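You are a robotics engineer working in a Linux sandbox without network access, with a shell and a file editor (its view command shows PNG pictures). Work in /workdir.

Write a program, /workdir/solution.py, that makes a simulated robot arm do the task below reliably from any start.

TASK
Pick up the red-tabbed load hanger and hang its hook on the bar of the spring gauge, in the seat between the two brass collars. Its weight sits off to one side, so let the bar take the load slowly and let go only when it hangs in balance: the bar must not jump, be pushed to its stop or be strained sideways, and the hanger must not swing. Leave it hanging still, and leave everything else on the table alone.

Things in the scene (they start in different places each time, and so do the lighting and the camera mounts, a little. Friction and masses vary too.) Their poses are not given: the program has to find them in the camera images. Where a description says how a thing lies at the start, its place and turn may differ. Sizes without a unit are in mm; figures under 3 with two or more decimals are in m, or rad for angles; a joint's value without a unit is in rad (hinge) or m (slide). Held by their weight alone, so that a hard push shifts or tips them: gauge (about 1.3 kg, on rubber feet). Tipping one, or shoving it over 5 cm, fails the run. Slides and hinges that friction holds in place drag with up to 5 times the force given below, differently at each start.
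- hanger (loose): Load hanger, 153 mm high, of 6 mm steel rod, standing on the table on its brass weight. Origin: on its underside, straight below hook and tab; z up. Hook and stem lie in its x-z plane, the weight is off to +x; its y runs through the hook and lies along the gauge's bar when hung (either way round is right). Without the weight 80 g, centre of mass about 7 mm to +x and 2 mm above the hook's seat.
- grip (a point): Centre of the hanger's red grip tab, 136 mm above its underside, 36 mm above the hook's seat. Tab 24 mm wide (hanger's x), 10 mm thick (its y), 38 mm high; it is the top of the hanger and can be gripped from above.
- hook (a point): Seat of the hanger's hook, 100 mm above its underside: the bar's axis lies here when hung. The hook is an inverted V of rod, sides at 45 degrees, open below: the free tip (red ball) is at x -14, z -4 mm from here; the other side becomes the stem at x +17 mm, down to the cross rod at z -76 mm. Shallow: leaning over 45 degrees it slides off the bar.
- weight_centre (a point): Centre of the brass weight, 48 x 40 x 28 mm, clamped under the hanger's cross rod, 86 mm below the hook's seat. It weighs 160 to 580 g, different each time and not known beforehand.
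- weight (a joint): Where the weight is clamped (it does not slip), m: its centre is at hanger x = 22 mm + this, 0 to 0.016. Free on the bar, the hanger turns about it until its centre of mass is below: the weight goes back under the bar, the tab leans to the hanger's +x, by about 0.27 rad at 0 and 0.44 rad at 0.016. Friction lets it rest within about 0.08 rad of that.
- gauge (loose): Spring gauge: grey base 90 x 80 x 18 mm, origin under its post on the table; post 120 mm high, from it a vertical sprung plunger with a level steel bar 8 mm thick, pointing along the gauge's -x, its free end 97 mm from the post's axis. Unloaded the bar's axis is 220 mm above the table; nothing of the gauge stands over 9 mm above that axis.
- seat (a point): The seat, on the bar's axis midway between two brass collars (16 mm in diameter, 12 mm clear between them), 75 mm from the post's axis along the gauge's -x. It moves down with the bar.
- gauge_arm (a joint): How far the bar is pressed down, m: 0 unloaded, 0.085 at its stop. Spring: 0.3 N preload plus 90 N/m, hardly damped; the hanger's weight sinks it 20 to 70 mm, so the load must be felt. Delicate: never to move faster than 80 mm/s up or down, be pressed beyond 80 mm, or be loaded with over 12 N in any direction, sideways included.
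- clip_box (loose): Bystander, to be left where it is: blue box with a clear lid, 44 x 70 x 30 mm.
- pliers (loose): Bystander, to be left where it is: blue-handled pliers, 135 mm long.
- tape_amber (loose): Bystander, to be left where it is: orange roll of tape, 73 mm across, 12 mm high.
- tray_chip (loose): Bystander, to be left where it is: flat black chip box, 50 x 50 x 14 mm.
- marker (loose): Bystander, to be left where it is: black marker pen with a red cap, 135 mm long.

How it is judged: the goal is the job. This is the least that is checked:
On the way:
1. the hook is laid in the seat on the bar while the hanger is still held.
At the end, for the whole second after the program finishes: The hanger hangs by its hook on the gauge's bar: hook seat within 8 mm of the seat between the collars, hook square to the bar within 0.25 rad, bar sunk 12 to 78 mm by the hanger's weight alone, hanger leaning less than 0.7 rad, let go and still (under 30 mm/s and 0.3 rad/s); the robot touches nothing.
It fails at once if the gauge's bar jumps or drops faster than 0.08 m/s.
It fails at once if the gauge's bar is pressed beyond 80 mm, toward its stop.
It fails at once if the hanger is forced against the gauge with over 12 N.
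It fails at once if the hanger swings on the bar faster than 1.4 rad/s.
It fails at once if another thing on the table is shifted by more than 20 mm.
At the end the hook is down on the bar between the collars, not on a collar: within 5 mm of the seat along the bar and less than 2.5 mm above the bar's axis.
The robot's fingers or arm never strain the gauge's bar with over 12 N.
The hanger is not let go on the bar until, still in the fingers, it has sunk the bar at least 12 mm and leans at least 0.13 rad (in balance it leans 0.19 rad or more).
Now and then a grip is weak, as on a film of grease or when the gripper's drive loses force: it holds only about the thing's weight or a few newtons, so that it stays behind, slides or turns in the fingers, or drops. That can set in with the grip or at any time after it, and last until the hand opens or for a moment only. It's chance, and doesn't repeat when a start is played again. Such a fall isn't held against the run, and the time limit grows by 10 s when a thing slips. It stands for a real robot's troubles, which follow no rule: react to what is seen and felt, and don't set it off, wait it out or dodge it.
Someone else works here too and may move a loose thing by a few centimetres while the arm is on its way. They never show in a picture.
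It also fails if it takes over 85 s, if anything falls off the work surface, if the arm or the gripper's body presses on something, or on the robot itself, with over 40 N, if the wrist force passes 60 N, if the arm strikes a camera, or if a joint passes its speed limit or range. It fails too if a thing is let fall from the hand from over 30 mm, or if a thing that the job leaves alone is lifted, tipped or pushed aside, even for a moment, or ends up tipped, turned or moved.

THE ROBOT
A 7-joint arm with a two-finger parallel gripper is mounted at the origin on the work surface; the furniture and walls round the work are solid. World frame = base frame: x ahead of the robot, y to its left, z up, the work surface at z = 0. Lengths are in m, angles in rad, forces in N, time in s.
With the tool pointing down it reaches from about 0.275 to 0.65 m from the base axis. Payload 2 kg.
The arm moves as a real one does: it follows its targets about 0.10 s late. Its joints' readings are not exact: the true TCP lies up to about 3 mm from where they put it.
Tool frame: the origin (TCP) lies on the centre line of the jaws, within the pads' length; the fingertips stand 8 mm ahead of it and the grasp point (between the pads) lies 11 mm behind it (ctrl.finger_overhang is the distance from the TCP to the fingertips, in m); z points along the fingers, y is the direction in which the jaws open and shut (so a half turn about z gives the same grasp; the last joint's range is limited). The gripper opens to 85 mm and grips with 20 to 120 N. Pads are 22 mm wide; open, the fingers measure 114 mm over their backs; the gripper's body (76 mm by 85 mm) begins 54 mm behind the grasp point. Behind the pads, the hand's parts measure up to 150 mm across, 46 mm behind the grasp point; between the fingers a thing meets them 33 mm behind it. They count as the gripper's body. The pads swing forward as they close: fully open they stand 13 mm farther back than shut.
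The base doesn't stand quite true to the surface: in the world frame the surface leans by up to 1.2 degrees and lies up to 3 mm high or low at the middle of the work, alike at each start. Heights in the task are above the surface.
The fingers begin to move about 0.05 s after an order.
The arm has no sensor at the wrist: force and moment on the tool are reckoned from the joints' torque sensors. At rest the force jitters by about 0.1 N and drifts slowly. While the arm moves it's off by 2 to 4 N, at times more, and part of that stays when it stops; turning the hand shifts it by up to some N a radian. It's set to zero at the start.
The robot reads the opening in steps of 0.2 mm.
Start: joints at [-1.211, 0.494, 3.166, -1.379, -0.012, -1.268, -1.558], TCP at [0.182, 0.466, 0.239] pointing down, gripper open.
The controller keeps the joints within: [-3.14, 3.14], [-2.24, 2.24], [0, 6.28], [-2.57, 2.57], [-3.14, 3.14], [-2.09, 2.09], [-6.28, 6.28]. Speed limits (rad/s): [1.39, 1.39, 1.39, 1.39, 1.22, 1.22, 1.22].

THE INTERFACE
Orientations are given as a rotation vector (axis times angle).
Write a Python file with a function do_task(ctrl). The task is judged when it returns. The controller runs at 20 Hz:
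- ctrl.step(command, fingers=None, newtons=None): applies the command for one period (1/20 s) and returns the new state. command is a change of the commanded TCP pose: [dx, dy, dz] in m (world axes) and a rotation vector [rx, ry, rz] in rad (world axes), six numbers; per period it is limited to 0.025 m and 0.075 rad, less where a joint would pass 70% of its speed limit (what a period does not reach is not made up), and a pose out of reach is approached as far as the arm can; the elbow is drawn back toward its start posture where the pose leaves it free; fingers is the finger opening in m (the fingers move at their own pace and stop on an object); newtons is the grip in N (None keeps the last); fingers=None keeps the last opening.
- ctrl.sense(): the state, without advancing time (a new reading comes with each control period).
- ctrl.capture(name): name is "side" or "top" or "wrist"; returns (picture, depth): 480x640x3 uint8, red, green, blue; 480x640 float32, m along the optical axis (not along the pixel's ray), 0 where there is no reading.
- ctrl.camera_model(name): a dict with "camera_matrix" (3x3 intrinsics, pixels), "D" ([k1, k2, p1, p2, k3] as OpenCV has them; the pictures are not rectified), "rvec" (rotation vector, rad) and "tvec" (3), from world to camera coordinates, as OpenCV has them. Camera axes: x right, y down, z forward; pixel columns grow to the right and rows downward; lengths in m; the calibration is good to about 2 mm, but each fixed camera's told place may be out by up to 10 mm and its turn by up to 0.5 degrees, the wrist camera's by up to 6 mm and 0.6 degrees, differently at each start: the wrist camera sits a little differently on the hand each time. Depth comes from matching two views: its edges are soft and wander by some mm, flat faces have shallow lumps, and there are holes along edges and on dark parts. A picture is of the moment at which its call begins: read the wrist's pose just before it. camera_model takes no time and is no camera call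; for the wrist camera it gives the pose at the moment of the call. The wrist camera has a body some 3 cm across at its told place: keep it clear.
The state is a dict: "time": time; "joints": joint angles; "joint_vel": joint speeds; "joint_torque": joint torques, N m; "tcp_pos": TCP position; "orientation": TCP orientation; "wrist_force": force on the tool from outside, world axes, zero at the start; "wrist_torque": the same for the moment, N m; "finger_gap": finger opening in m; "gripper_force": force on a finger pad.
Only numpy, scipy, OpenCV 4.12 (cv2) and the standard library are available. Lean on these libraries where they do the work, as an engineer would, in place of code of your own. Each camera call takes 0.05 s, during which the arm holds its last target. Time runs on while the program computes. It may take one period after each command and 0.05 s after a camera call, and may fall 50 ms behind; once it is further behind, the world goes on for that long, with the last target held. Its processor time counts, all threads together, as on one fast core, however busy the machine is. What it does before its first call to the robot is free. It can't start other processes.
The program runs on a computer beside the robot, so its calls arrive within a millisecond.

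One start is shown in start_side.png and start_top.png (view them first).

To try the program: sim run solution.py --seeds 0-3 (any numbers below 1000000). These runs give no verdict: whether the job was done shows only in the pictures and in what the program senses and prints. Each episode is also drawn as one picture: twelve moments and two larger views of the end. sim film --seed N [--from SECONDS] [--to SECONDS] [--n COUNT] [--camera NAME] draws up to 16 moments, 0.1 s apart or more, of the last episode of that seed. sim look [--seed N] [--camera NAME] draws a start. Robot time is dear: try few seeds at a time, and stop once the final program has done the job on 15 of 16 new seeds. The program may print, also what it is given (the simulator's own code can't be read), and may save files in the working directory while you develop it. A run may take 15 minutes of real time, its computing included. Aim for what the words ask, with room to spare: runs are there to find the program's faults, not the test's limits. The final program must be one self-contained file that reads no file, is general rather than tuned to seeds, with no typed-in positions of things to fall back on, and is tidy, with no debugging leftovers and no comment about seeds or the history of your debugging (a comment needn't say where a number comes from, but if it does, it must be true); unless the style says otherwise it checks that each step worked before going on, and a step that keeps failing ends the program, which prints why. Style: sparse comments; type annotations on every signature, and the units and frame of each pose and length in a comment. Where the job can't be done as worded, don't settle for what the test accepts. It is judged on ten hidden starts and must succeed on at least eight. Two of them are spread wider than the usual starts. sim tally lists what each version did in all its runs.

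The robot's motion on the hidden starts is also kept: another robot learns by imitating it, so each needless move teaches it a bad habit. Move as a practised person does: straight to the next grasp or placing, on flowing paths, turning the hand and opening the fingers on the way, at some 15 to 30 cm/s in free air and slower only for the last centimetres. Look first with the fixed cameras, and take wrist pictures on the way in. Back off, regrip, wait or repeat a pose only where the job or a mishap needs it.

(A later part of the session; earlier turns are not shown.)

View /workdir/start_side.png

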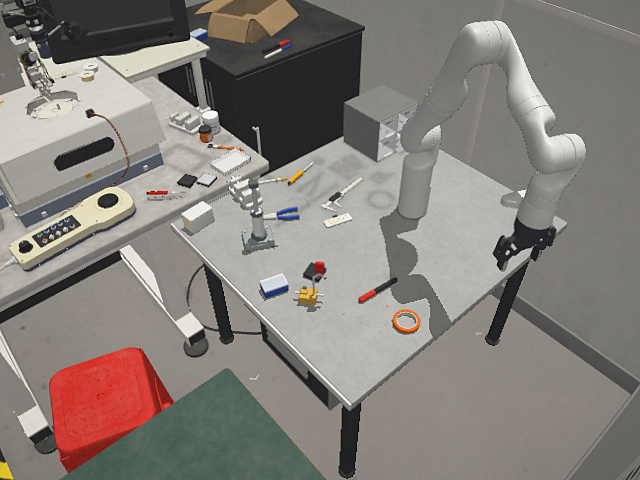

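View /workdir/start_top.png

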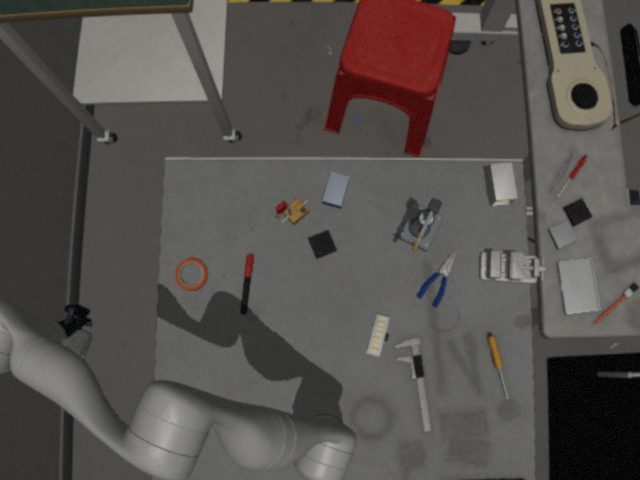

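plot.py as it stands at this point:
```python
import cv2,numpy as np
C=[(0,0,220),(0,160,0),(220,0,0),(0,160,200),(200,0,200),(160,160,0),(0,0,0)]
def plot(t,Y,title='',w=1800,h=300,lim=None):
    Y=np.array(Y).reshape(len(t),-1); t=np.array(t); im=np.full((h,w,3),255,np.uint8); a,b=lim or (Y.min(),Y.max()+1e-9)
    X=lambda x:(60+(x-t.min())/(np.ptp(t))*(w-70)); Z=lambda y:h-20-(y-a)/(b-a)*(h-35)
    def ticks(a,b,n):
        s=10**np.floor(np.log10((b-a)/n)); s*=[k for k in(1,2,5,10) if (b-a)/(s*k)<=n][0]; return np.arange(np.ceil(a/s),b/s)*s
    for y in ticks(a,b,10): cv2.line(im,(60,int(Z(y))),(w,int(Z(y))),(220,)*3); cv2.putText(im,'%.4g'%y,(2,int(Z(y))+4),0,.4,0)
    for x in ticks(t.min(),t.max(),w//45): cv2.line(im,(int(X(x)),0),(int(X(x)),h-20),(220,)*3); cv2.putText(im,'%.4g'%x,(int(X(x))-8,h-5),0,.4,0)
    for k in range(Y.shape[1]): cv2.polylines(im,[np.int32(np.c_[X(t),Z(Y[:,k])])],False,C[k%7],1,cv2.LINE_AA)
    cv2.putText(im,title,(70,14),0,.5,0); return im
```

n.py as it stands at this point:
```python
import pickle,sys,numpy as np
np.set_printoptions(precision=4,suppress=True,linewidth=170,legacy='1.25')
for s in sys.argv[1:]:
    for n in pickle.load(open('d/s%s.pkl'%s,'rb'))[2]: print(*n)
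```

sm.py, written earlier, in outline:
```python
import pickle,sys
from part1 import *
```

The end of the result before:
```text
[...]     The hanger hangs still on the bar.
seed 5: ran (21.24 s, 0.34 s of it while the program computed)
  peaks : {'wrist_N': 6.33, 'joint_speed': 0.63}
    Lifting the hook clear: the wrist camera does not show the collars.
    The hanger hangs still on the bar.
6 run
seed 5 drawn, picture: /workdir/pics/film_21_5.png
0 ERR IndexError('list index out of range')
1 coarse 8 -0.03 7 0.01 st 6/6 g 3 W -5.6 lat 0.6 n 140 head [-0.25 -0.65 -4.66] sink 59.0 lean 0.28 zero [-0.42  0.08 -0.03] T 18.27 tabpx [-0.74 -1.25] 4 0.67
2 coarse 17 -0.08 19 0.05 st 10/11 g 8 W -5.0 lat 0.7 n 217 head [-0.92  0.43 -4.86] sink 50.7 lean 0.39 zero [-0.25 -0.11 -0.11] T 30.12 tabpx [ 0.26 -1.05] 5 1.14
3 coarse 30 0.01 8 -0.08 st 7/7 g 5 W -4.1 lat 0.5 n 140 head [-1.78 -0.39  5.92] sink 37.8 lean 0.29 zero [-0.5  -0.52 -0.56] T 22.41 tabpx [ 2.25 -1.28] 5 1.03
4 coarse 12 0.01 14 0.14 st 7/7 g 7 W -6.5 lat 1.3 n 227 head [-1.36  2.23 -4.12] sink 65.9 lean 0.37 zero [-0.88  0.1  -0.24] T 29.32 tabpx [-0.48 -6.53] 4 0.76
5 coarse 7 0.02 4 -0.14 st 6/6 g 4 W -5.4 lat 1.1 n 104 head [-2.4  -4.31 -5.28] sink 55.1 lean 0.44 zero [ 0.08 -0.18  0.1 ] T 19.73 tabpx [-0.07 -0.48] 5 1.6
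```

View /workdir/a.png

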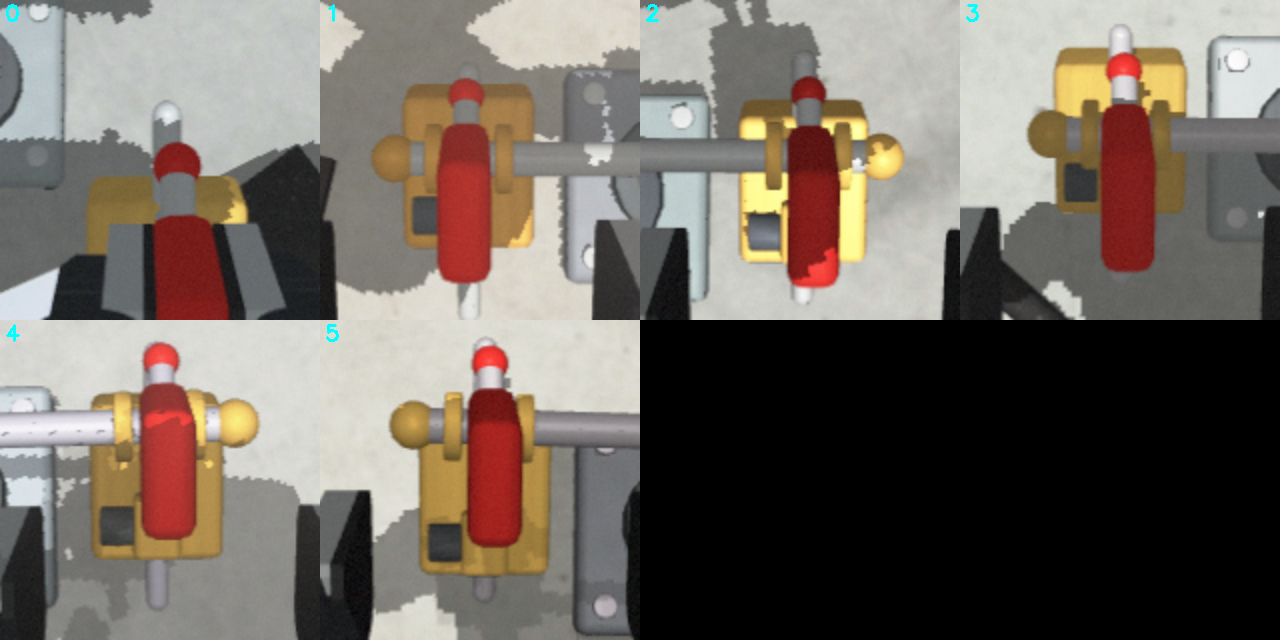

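```bash
cd /workdir; cat > pf.py <<'E'
import sys,pickle
from plot import *
P=[]
for s in sys.argv[1:]:
    L,I,N=pickle.load(open('d/s%s.pkl'%s,'rb')); ld=[n for n in N if n[1]=='load'][:140]; t=[n[0] for n in ld]; p=np.array([n[3] for n in ld])
    P.append(np.hstack([plot(t,[n[2] for n in ld],s,w=900,h=240,lim=(-1.5,1.5)),plot(t,(p-p[-1])*1e3,w=900,h=240,lim=(-4,4))]))
cv2.imwrite('b.png',np.vstack(P))
E
python3 pf.py 0 1 2 3 4 5; python3 n.py 3 5 | grep -E "gauge|held" | cut -c1-110
cat > v.py <<'E'
from sm import *
T=[]
for s in (3,5,1):
    L,I,N=pickle.load(open('d/s%s.pkl'%s,'rb')); cal=[n for n in N if n[1]=='cal'][0][2:]
    g=[n for n in N if n[1]=='measure_gauge']; k=[i for i,n in enumerate(g) if n[2]][0]
    ts=[n[0] for n in g[max(0,k-3):k]] if s!=1 else [n[0] for n in N if n[1]=='head_top']
    for t in ts:
        i=[i for i in I if i[1]['time']<t-.02][-1]; T.append(cv2.imdecode(i[3],1)[...,::-1])
v=view(i,cal); h=[n for n in N if n[1]=='hung'][0][2]; z=(v.centre[2]+v.rays(pixels_of(np.ones((480,640))))[:,2]*v.depth.ravel()).reshape(480,640)-h[2]
T+=[cv2.applyColorMap(np.uint8(np.clip((z+.005)/.025,0,1)*255),cv2.COLORMAP_TURBO)]*2
print((z[270:310:6,400:600:10]*1e3).round(1))
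T+=[T[0]*0]*(-len(T)%3); cv2.imwrite('a.png',np.vstack([np.hstack(T[i:i+3]) for i in range(0,len(T),3)]))
E
python3 v.py
```

View /workdir/b.png

View /workdir/a.png

```text
0.26 spot_gauge (array([0.3831, 0.2166, 0.22  ]), -5.66553889764798e-16)
7.36 measure_gauge None
7.36 measure_held (array([-0.0016, -0.0001,  0.029 ]), 0.037363906916797744, (True,))
8.06 measure_gauge None
8.06 measure_held (array([-0.0026, -0.0001,  0.0295]), 0.06144869157547022, (True,))
8.71 measure_gauge None
8.71 measure_held (array([-0.0026, -0.0001,  0.0296]), 0.06102478394057207, (True,))
9.46 measure_gauge None
9.46 measure_held (array([-0.0026, -0.0001,  0.0293]), 0.05890024954872976, (True,))
9.71 measure_gauge None
9.71 measure_held (array([-0.0026, -0.0001,  0.0287]), 0.05312012484192131, (True,))
10.61 measure_gauge (array([0.3825, 0.2223, 0.2245]), 0.0780595203047867)
10.86 measure_gauge (array([0.3824, 0.2222, 0.2246]), 0.09024322211610623)
10.86 measure_held (array([-0.0025,  0.    ,  0.0306]), 0.060400918105133254, (True,))
11.11 measure_gauge (array([0.3822, 0.2223, 0.2247]), 0.07762800209292778)
11.11 measure_held (array([-0.0019, -0.0001,  0.0313]), 0.05144999912125056, (True,))
11.41 measure_gauge (array([0.3823, 0.222 , 0.225 ]), 0.0790326752924145)
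11.41 measure_held (array([-0.0018, -0.    ,  0.0312]), 0.04732386022777952, (True,))
11.66 measure_gauge (array([0.3824, 0.2221, 0.2252]), 0.0817616161702417)
11.66 measure_held (array([-0.0017, -0.    ,  0.0315]), 0.04878690578337093, (False,))
12.06 measure_gauge None
12.06 measure_held (array([-0.0017, -0.    ,  0.0315]), 0.04871281641999731, (False,))
12.31 measure_gauge None
12.31 measure_held (array([-0.0031,  0.0001,  0.0252]), 0.04701469085009551, (False,))
19.96 measure_held (array([-0.0042,  0.0002,  0.0206]), 0.04530507440852944, (False,))
0.28 spot_gauge (array([0.4707, 0.266 , 0.22  ]), -0.3141592653589794)
7.38 measure_gauge None
7.38 measure_held (array([-0.0003,  0.0014,  0.0277]), 0.006598336113374528, (True,))
8.08 measure_gauge None
8.08 measure_held (array([-0.0002,  0.0015,  0.0278]), 0.00624675595181257, (True,))
8.73 measure_gauge None
8.73 measure_held (array([-0.0003,  0.0014,  0.0272]), 0.005282116200947749, (True,))
9.03 measure_gauge None
9.03 measure_held (array([-0.0002,  0.0014,  0.0276]), 0.004118795599975506, (True,))
9.28 measure_gauge None
9.28 measure_held (array([-0.0002,  0.0014,  0.0273]), 0.001521699057297868, (True,))
10.13 measure_gauge (array([0.4714, 0.2683, 0.2226]), -0.11283771222198413)
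10.38 measure_gauge (array([0.4714, 0.2683, 0.2226]), -0.15702193726112104)
10.38 measure_held (array([-0.0002,  0.0014,  0.0273]), 0.0019844608617640763, (True,))
10.83 measure_gauge (array([0.4712, 0.2679, 0.223 ]), -0.18253780835024316)
10.83 measure_held (array([-0.0003,  0.0014,  0.0269]), 0.00273437884463449, (True,))
11.08 measure_gauge (array([0.4712, 0.2678, 0.2231]), -0.16982902733317573)
11.08 measure_held (array([-0.0002,  0.0013,  0.0274]), 0.003363928603847298, (False,))
11.48 measure_gauge None
11.48 measure_held (array([-0.0001,  0.0014,  0.0277]), 0.0034353248933807054, (False,))
11.73 measure_gauge None
11.73 measure_held (array([-0.0001,  0.0014,  0.0278]), 0.003627894632068649, (False,))
17.43 measure_held (array([-0.0001,  0.0014,  0.0277]), 0.0036822125147501312, (False,))
[[-143.3 -138.3 -131.1 -128.1  -97.7  -69.8  -43.9  -40.2  -40.6  -32.8  -22.2    1.5  -37.8  187.4  -28.9   -7.4  -21.3 -158.1 -160.  -161.6]
 [-142.5 -132.9 -129.8 -113.6  -83.6  -54.1  -40.2  -39.3  -40.8  -10.5    8.1   13.9   13.7   13.    14.    13.7   13.1  187.4 -162.5 -161.5]
 [-143.1 -129.9 -129.7 -102.8  -76.8  -47.4  -40.2  -39.8  -39.8   -5.1    9.7   13.9   13.6   13.7   14.1   14.3   13.8   10.5 -162.4 -161.6]
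 [ 187.4 -123.6  187.4  -85.4  -58.3  -35.3  -29.7  -34.4  -34.6   -3.     9.3   14.1   13.8   13.8   14.2   13.6   12.9   11.9 -162.4 -161.2]
 [   2.5   -0.1    7.7    3.     5.2    6.1    7.8    6.2    4.7    5.6    7.9   12.7   13.9   12.7   13.5   13.9   13.8   11.6 -159.4 -162.2]
 [   9.     7.9    7.6    8.1    8.2    8.6    8.8    8.9    7.9    9.     9.    14.3   14.6   14.6   13.9   14.3   14.2   10.8 -161.7 -162.6]
 [   8.6    9.     8.3    9.1    9.6    8.3    7.4    8.6    8.4    9.1   12.1   15.1   14.6   14.2   14.7   14.4   14.1  187.4 -161.2 -186.4]]
```

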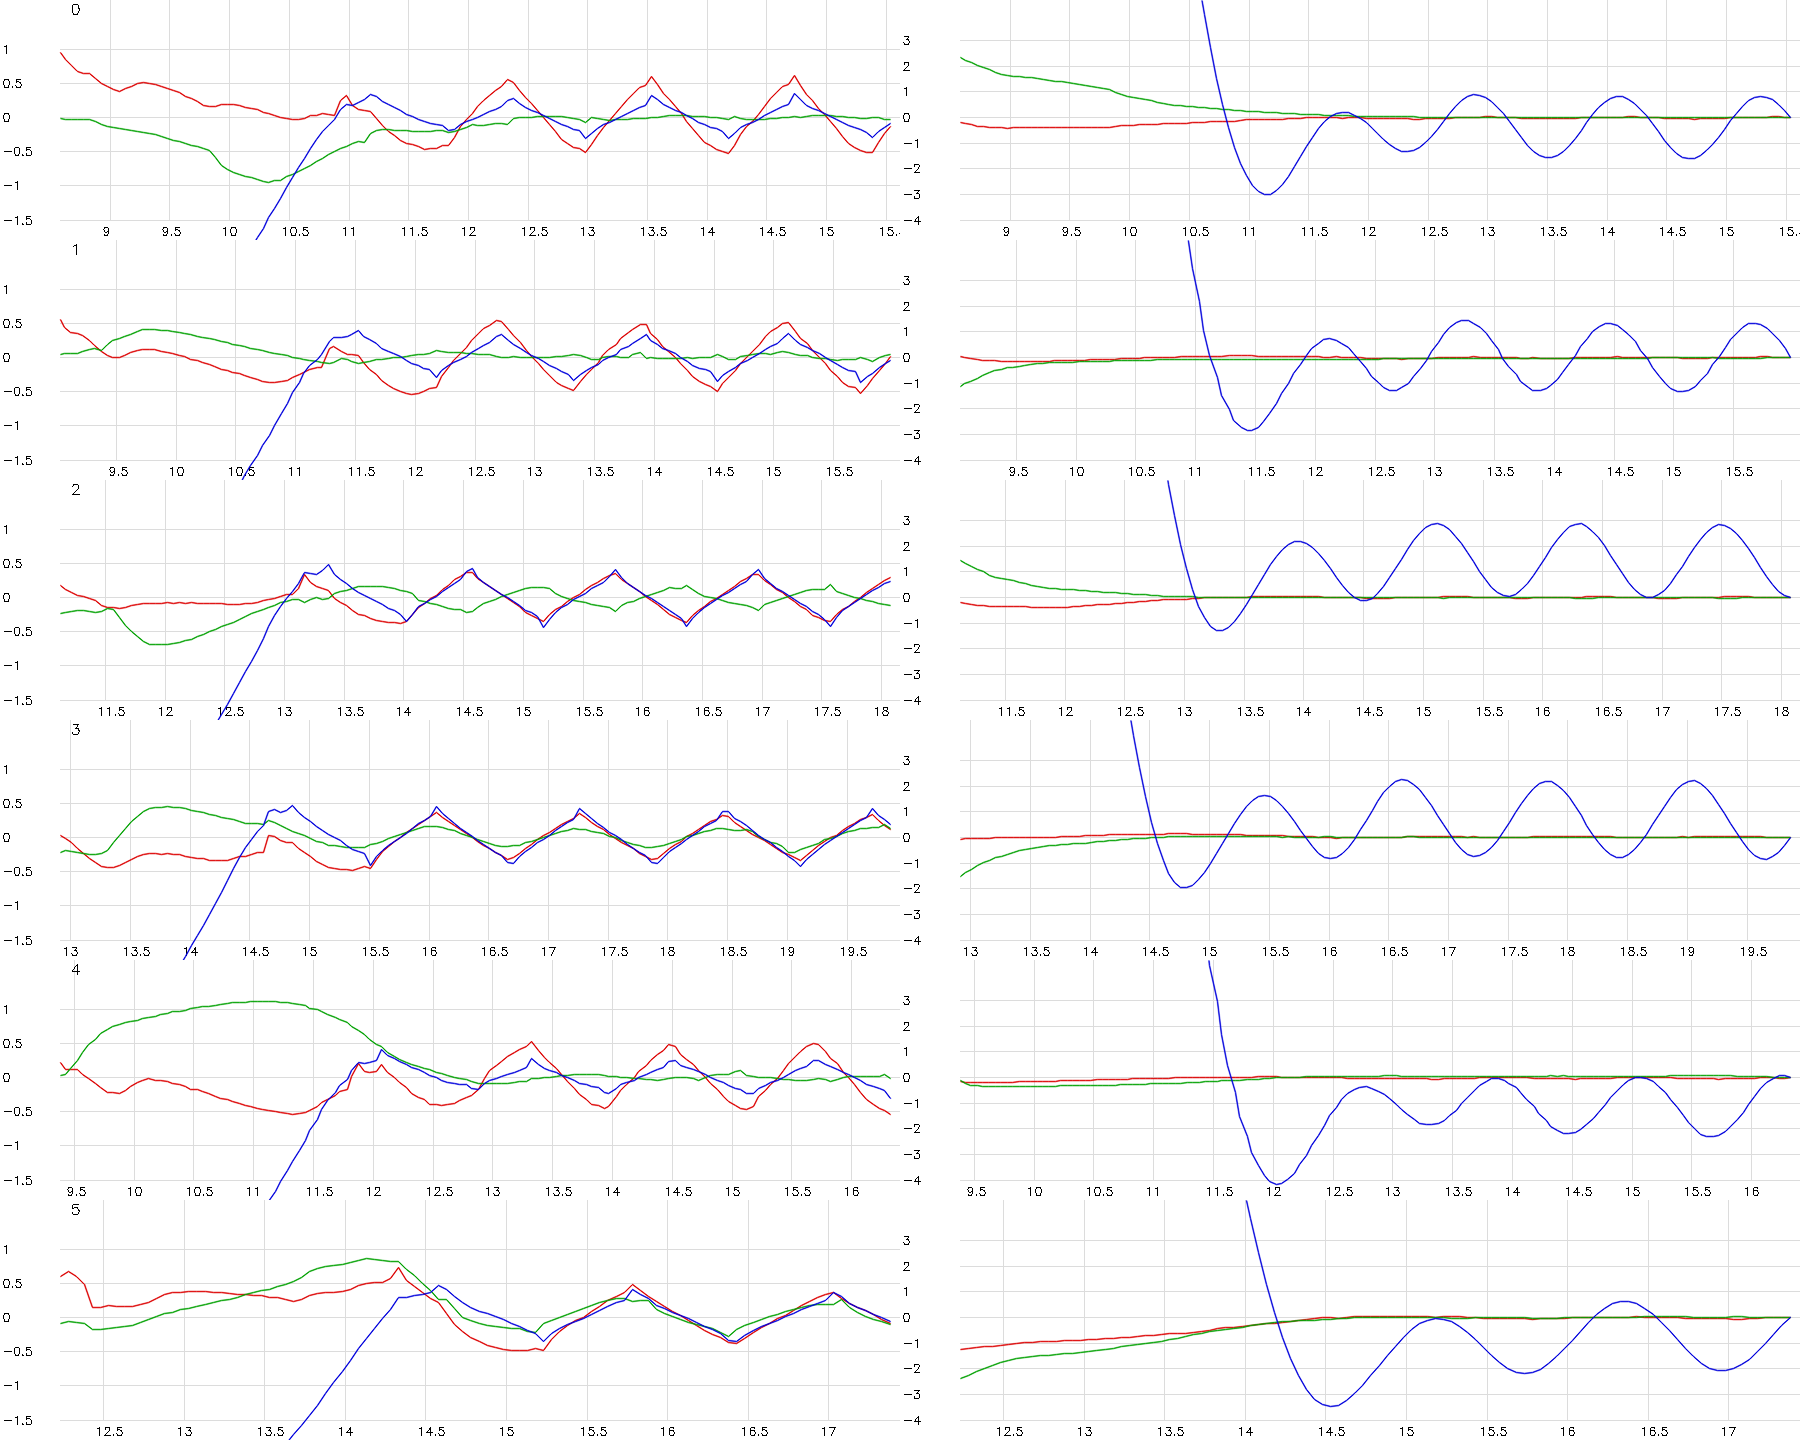

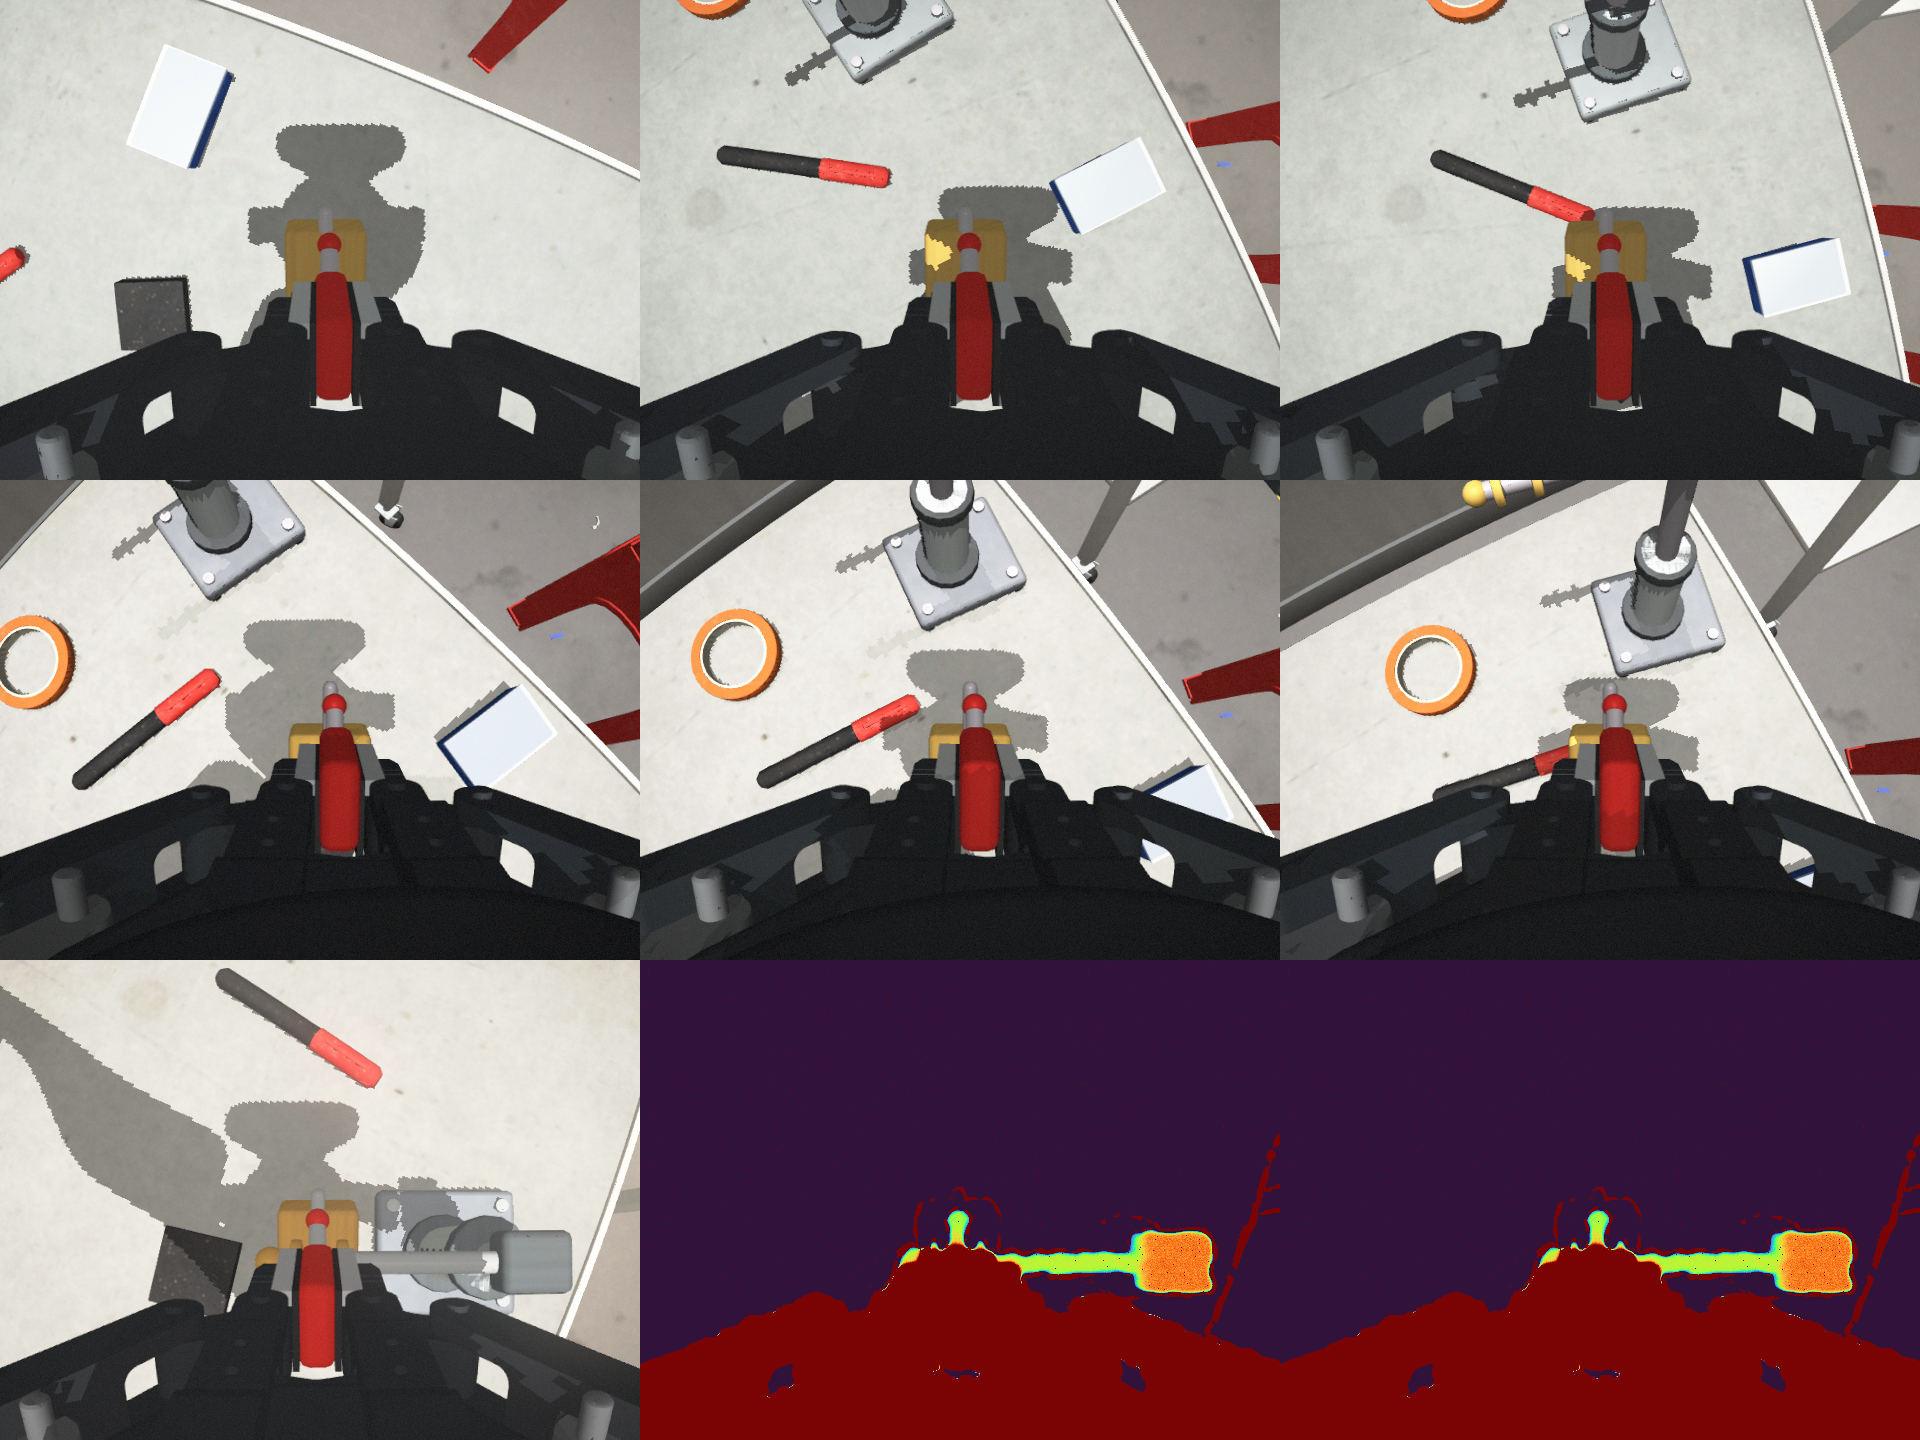

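```bash
cd /workdir; cat > v.py <<'E'
from sm import *
np.set_printoptions(precision=1)
T=[]
for s in (1,2,3,4,5):
    L,I,N=pickle.load(open('d/s%s.pkl'%s,'rb')); cal=[n for n in N if n[1]=='cal'][0][2:]; print(s,cal[2]*1e3)
    g=[n for n in N if n[1]=='measure_held']; st=[n for n in N if n[1]=='measure_standing']
    for n in (st[2],st[-1],g[1],g[-2],g[-1]):
        i=[i for i in I if i[1]['time']<n[0]-.02][-1]; v=view(i,(np.eye(3),np.zeros(3),cal[2])).within(Rotation.from_rotvec(i[1]['orientation']).as_matrix(),i[1]['tcp_pos'])
        o=[]
        for b,at in located_blobs(v,v.red(),80):
            if abs(at[1])<.01 and at[2]<.2:
                p=v.points(b); o.append((len(b),np.percentile(p[:,2],[10,30,50])*1e3,np.ptp(b[:,0])+1))
        for b,at in located_blobs(v,v.brass(),300): o.append(('w',at[2:]*1e3))
        print(' ',n[0],n[1][8:],o,'table',np.median(v.cloud(8)[:1500,2],keepdims=True)*1e3)
        if s in(1,3,5) and n in g[1:2]+g[-1:] if False else (s in (1,3,5) and (n is g[1] or n is g[-1])):
            im=cv2.resize(cv2.imdecode(i[3],1)[...,::-1],None,fx=3,fy=3,interpolation=0); h=Hanger(FLIP@-GRIP,FLIP,st[-1][2][2]); c=np.mgrid[-1:2:2,-1:2:2,-1:2:2].reshape(3,-1).T
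            for p in v.project(h.place(np.vstack([TAB_CENTRE+c*TAB_SIZE/2,TIP_CENTRE,(h.offset,0,-.086)+c*WEIGHT_SIZE/2,[0,.04,0],[0,-.04,0]]))): cv2.circle(im,tuple(np.int32(p*3+1.5)),2,(0,255,0),-1)
            T.append(im[540:1320,810:1130])
cv2.imwrite('a.png',np.hstack(T))
E
python3 v.py
```

View /workdir/a.png

```text
1 [-4.1 -3.  -1.3]
  3.98 standing [(155, array([ 96.5,  98. , 101.4]), 17), (1782, array([42.7, 43.4, 44.6]), 25), ('w', array([168.6])), ('w', array([168.7]))] table [198.6]
  4.83 standing [(292, array([26.8, 28.2, 30.3]), 22), (4259, array([-27. , -26.3, -25.4]), 39), ('w', array([99.3])), ('w', array([98.9]))] table [128.9]
  6.62 held [(316, array([25.3, 26.1, 27.2]), 23), (4232, array([-28.7, -28. , -27.4]), 38), ('w', array([97.6])), ('w', array([97.5]))] table [222.8]
  8.53 held [(317, array([25.3, 26.2, 27.7]), 23), (4234, array([-28.8, -28.1, -27.5]), 38), ('w', array([88.9])), ('w', array([97.1]))] table [309.5]
  16.07 held [(318, array([25.2, 25.9, 26.9]), 23), (4235, array([-28.8, -28.1, -27.5]), 38), ('w', array([96.9])), ('w', array([97.4]))] table [229.2]
2 [-6.   1.9 -3. ]
  2.42 standing [(288, array([40.8, 42. , 45.9]), 26), (132, array([40.6, 41.4, 42.4]), 19), ('w', array([166.3]))] table [196.4]
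  4.67 standing [(302, array([24.2, 25. , 25.9]), 24), (4258, array([-29.5, -28.9, -28. ]), 39), ('w', array([96.4])), ('w', array([96.5]))] table [126.]
  6.47 held [(302, array([25.5, 26.3, 27.5]), 23), (4056, array([-27.7, -27.1, -26.6]), 36), ('w', array([99.1])), ('w', array([99.]))] table [195.2]
  23.37 held [(309, array([25.4, 26.3, 27.3]), 23), (4095, array([-27.9, -27.2, -26.6]), 36), ('w', array([305.8])), ('w', array([95.9])), ('w', array([45.5]))] table [308.]
  27.72 held [(306, array([25.2, 26.1, 27.2]), 23), (4114, array([-27.8, -27.2, -26.6]), 36), ('w', array([242.3])), ('w', array([98.6])), ('w', array([100.])), ('w', array([21.3]))] table [240.5]
3 [-1.4  1.1  0.6]
  5.26 standing [(153, array([101.3, 102.9, 106.7]), 17), (1744, array([47.4, 48.2, 49.5]), 25), ('w', array([172.5])), ('w', array([173.2]))] table [870.9]
  6.26 standing [(318, array([24.5, 25.3, 27.5]), 23), (4572, array([-28.9, -28.2, -27.3]), 41), ('w', array([96.])), ('w', array([96.8]))] table [794.9]
  8.06 held [(331, array([23.9, 24.9, 25.9]), 24), (4413, array([-28.8, -28.1, -27.4]), 38), ('w', array([97.2])), ('w', array([97.8]))] table [867.2]
  12.31 held [(319, array([26.3, 27.3, 29.1]), 23), (4413, array([-26.8, -26. , -25.4]), 37), ('w', array([267.8])), ('w', array([81.4])), ('w', array([98.7]))] table [300.8]
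  19.96 held [(319, array([26.1, 27. , 28.1]), 23), (4452, array([-26.9, -26. , -25.4]), 44), ('w', array([205.])), ('w', array([98.3])), ('w', array([99.1]))] table [230.3]
4 [7.9 3.8 4.7]
  3.77 standing [(151, array([102.2, 104.1, 107.8]), 17), (1753, array([48.3, 49.1, 50. ]), 25), ('w', array([173.9]))] table [875.8]
  4.78 standing [(336, array([23.4, 24.6, 26.6]), 24), (4985, array([-29.9, -29.2, -28.4]), 44), ('w', array([95.6])), ('w', array([97.2]))] table [798.5]
  6.58 held [(340, array([23.3, 24.1, 25.4]), 25), (5013, array([-29.9, -29.3, -28.5]), 44), ('w', array([95.8])), ('w', array([96.7]))] table [787.6]
  22.12 held [(328, array([23.4, 24.4, 25.8]), 24), (5007, array([-29.9, -29.3, -28.6]), 44), ('w', array([39.8])), ('w', array([38.7]))] table [314.1]
  26.98 held [(323, array([23.5, 24.4, 26.5]), 24), (5008, array([-30. , -29.3, -28.7]), 44), ('w', array([86.1])), ('w', array([23.4]))] table [225.9]
5 [8.4 4.1 1.7]
  5.38 standing [(153, array([ 96.5,  98.9, 105.9]), 17), (1746, array([42.8, 43.5, 44.3]), 26), ('w', array([167.7]))] table [197.7]
  6.28 standing [(320, array([24.1, 25. , 26.9]), 24), (4567, array([-29.3, -28.6, -27.9]), 42), ('w', array([96.1])), ('w', array([98.3]))] table [124.7]
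  8.08 held [(321, array([22.8, 23.7, 25.5]), 24), (4790, array([-30.3, -29.7, -28.9]), 43), ('w', array([97.6])), ('w', array([99.5]))] table [208.1]
  11.73 held [(317, array([23. , 24. , 26.8]), 23), (4785, array([-30.3, -29.6, -28.9]), 42), ('w', array([37.1])), ('w', array([35.5]))] table [964.5]
  17.43 held [(315, array([22.8, 23.8, 25.7]), 23), (4794, array([-30.3, -29.7, -29. ]), 43), ('w', array([20.])), ('w', array([27.1]))] table [937.3]
```

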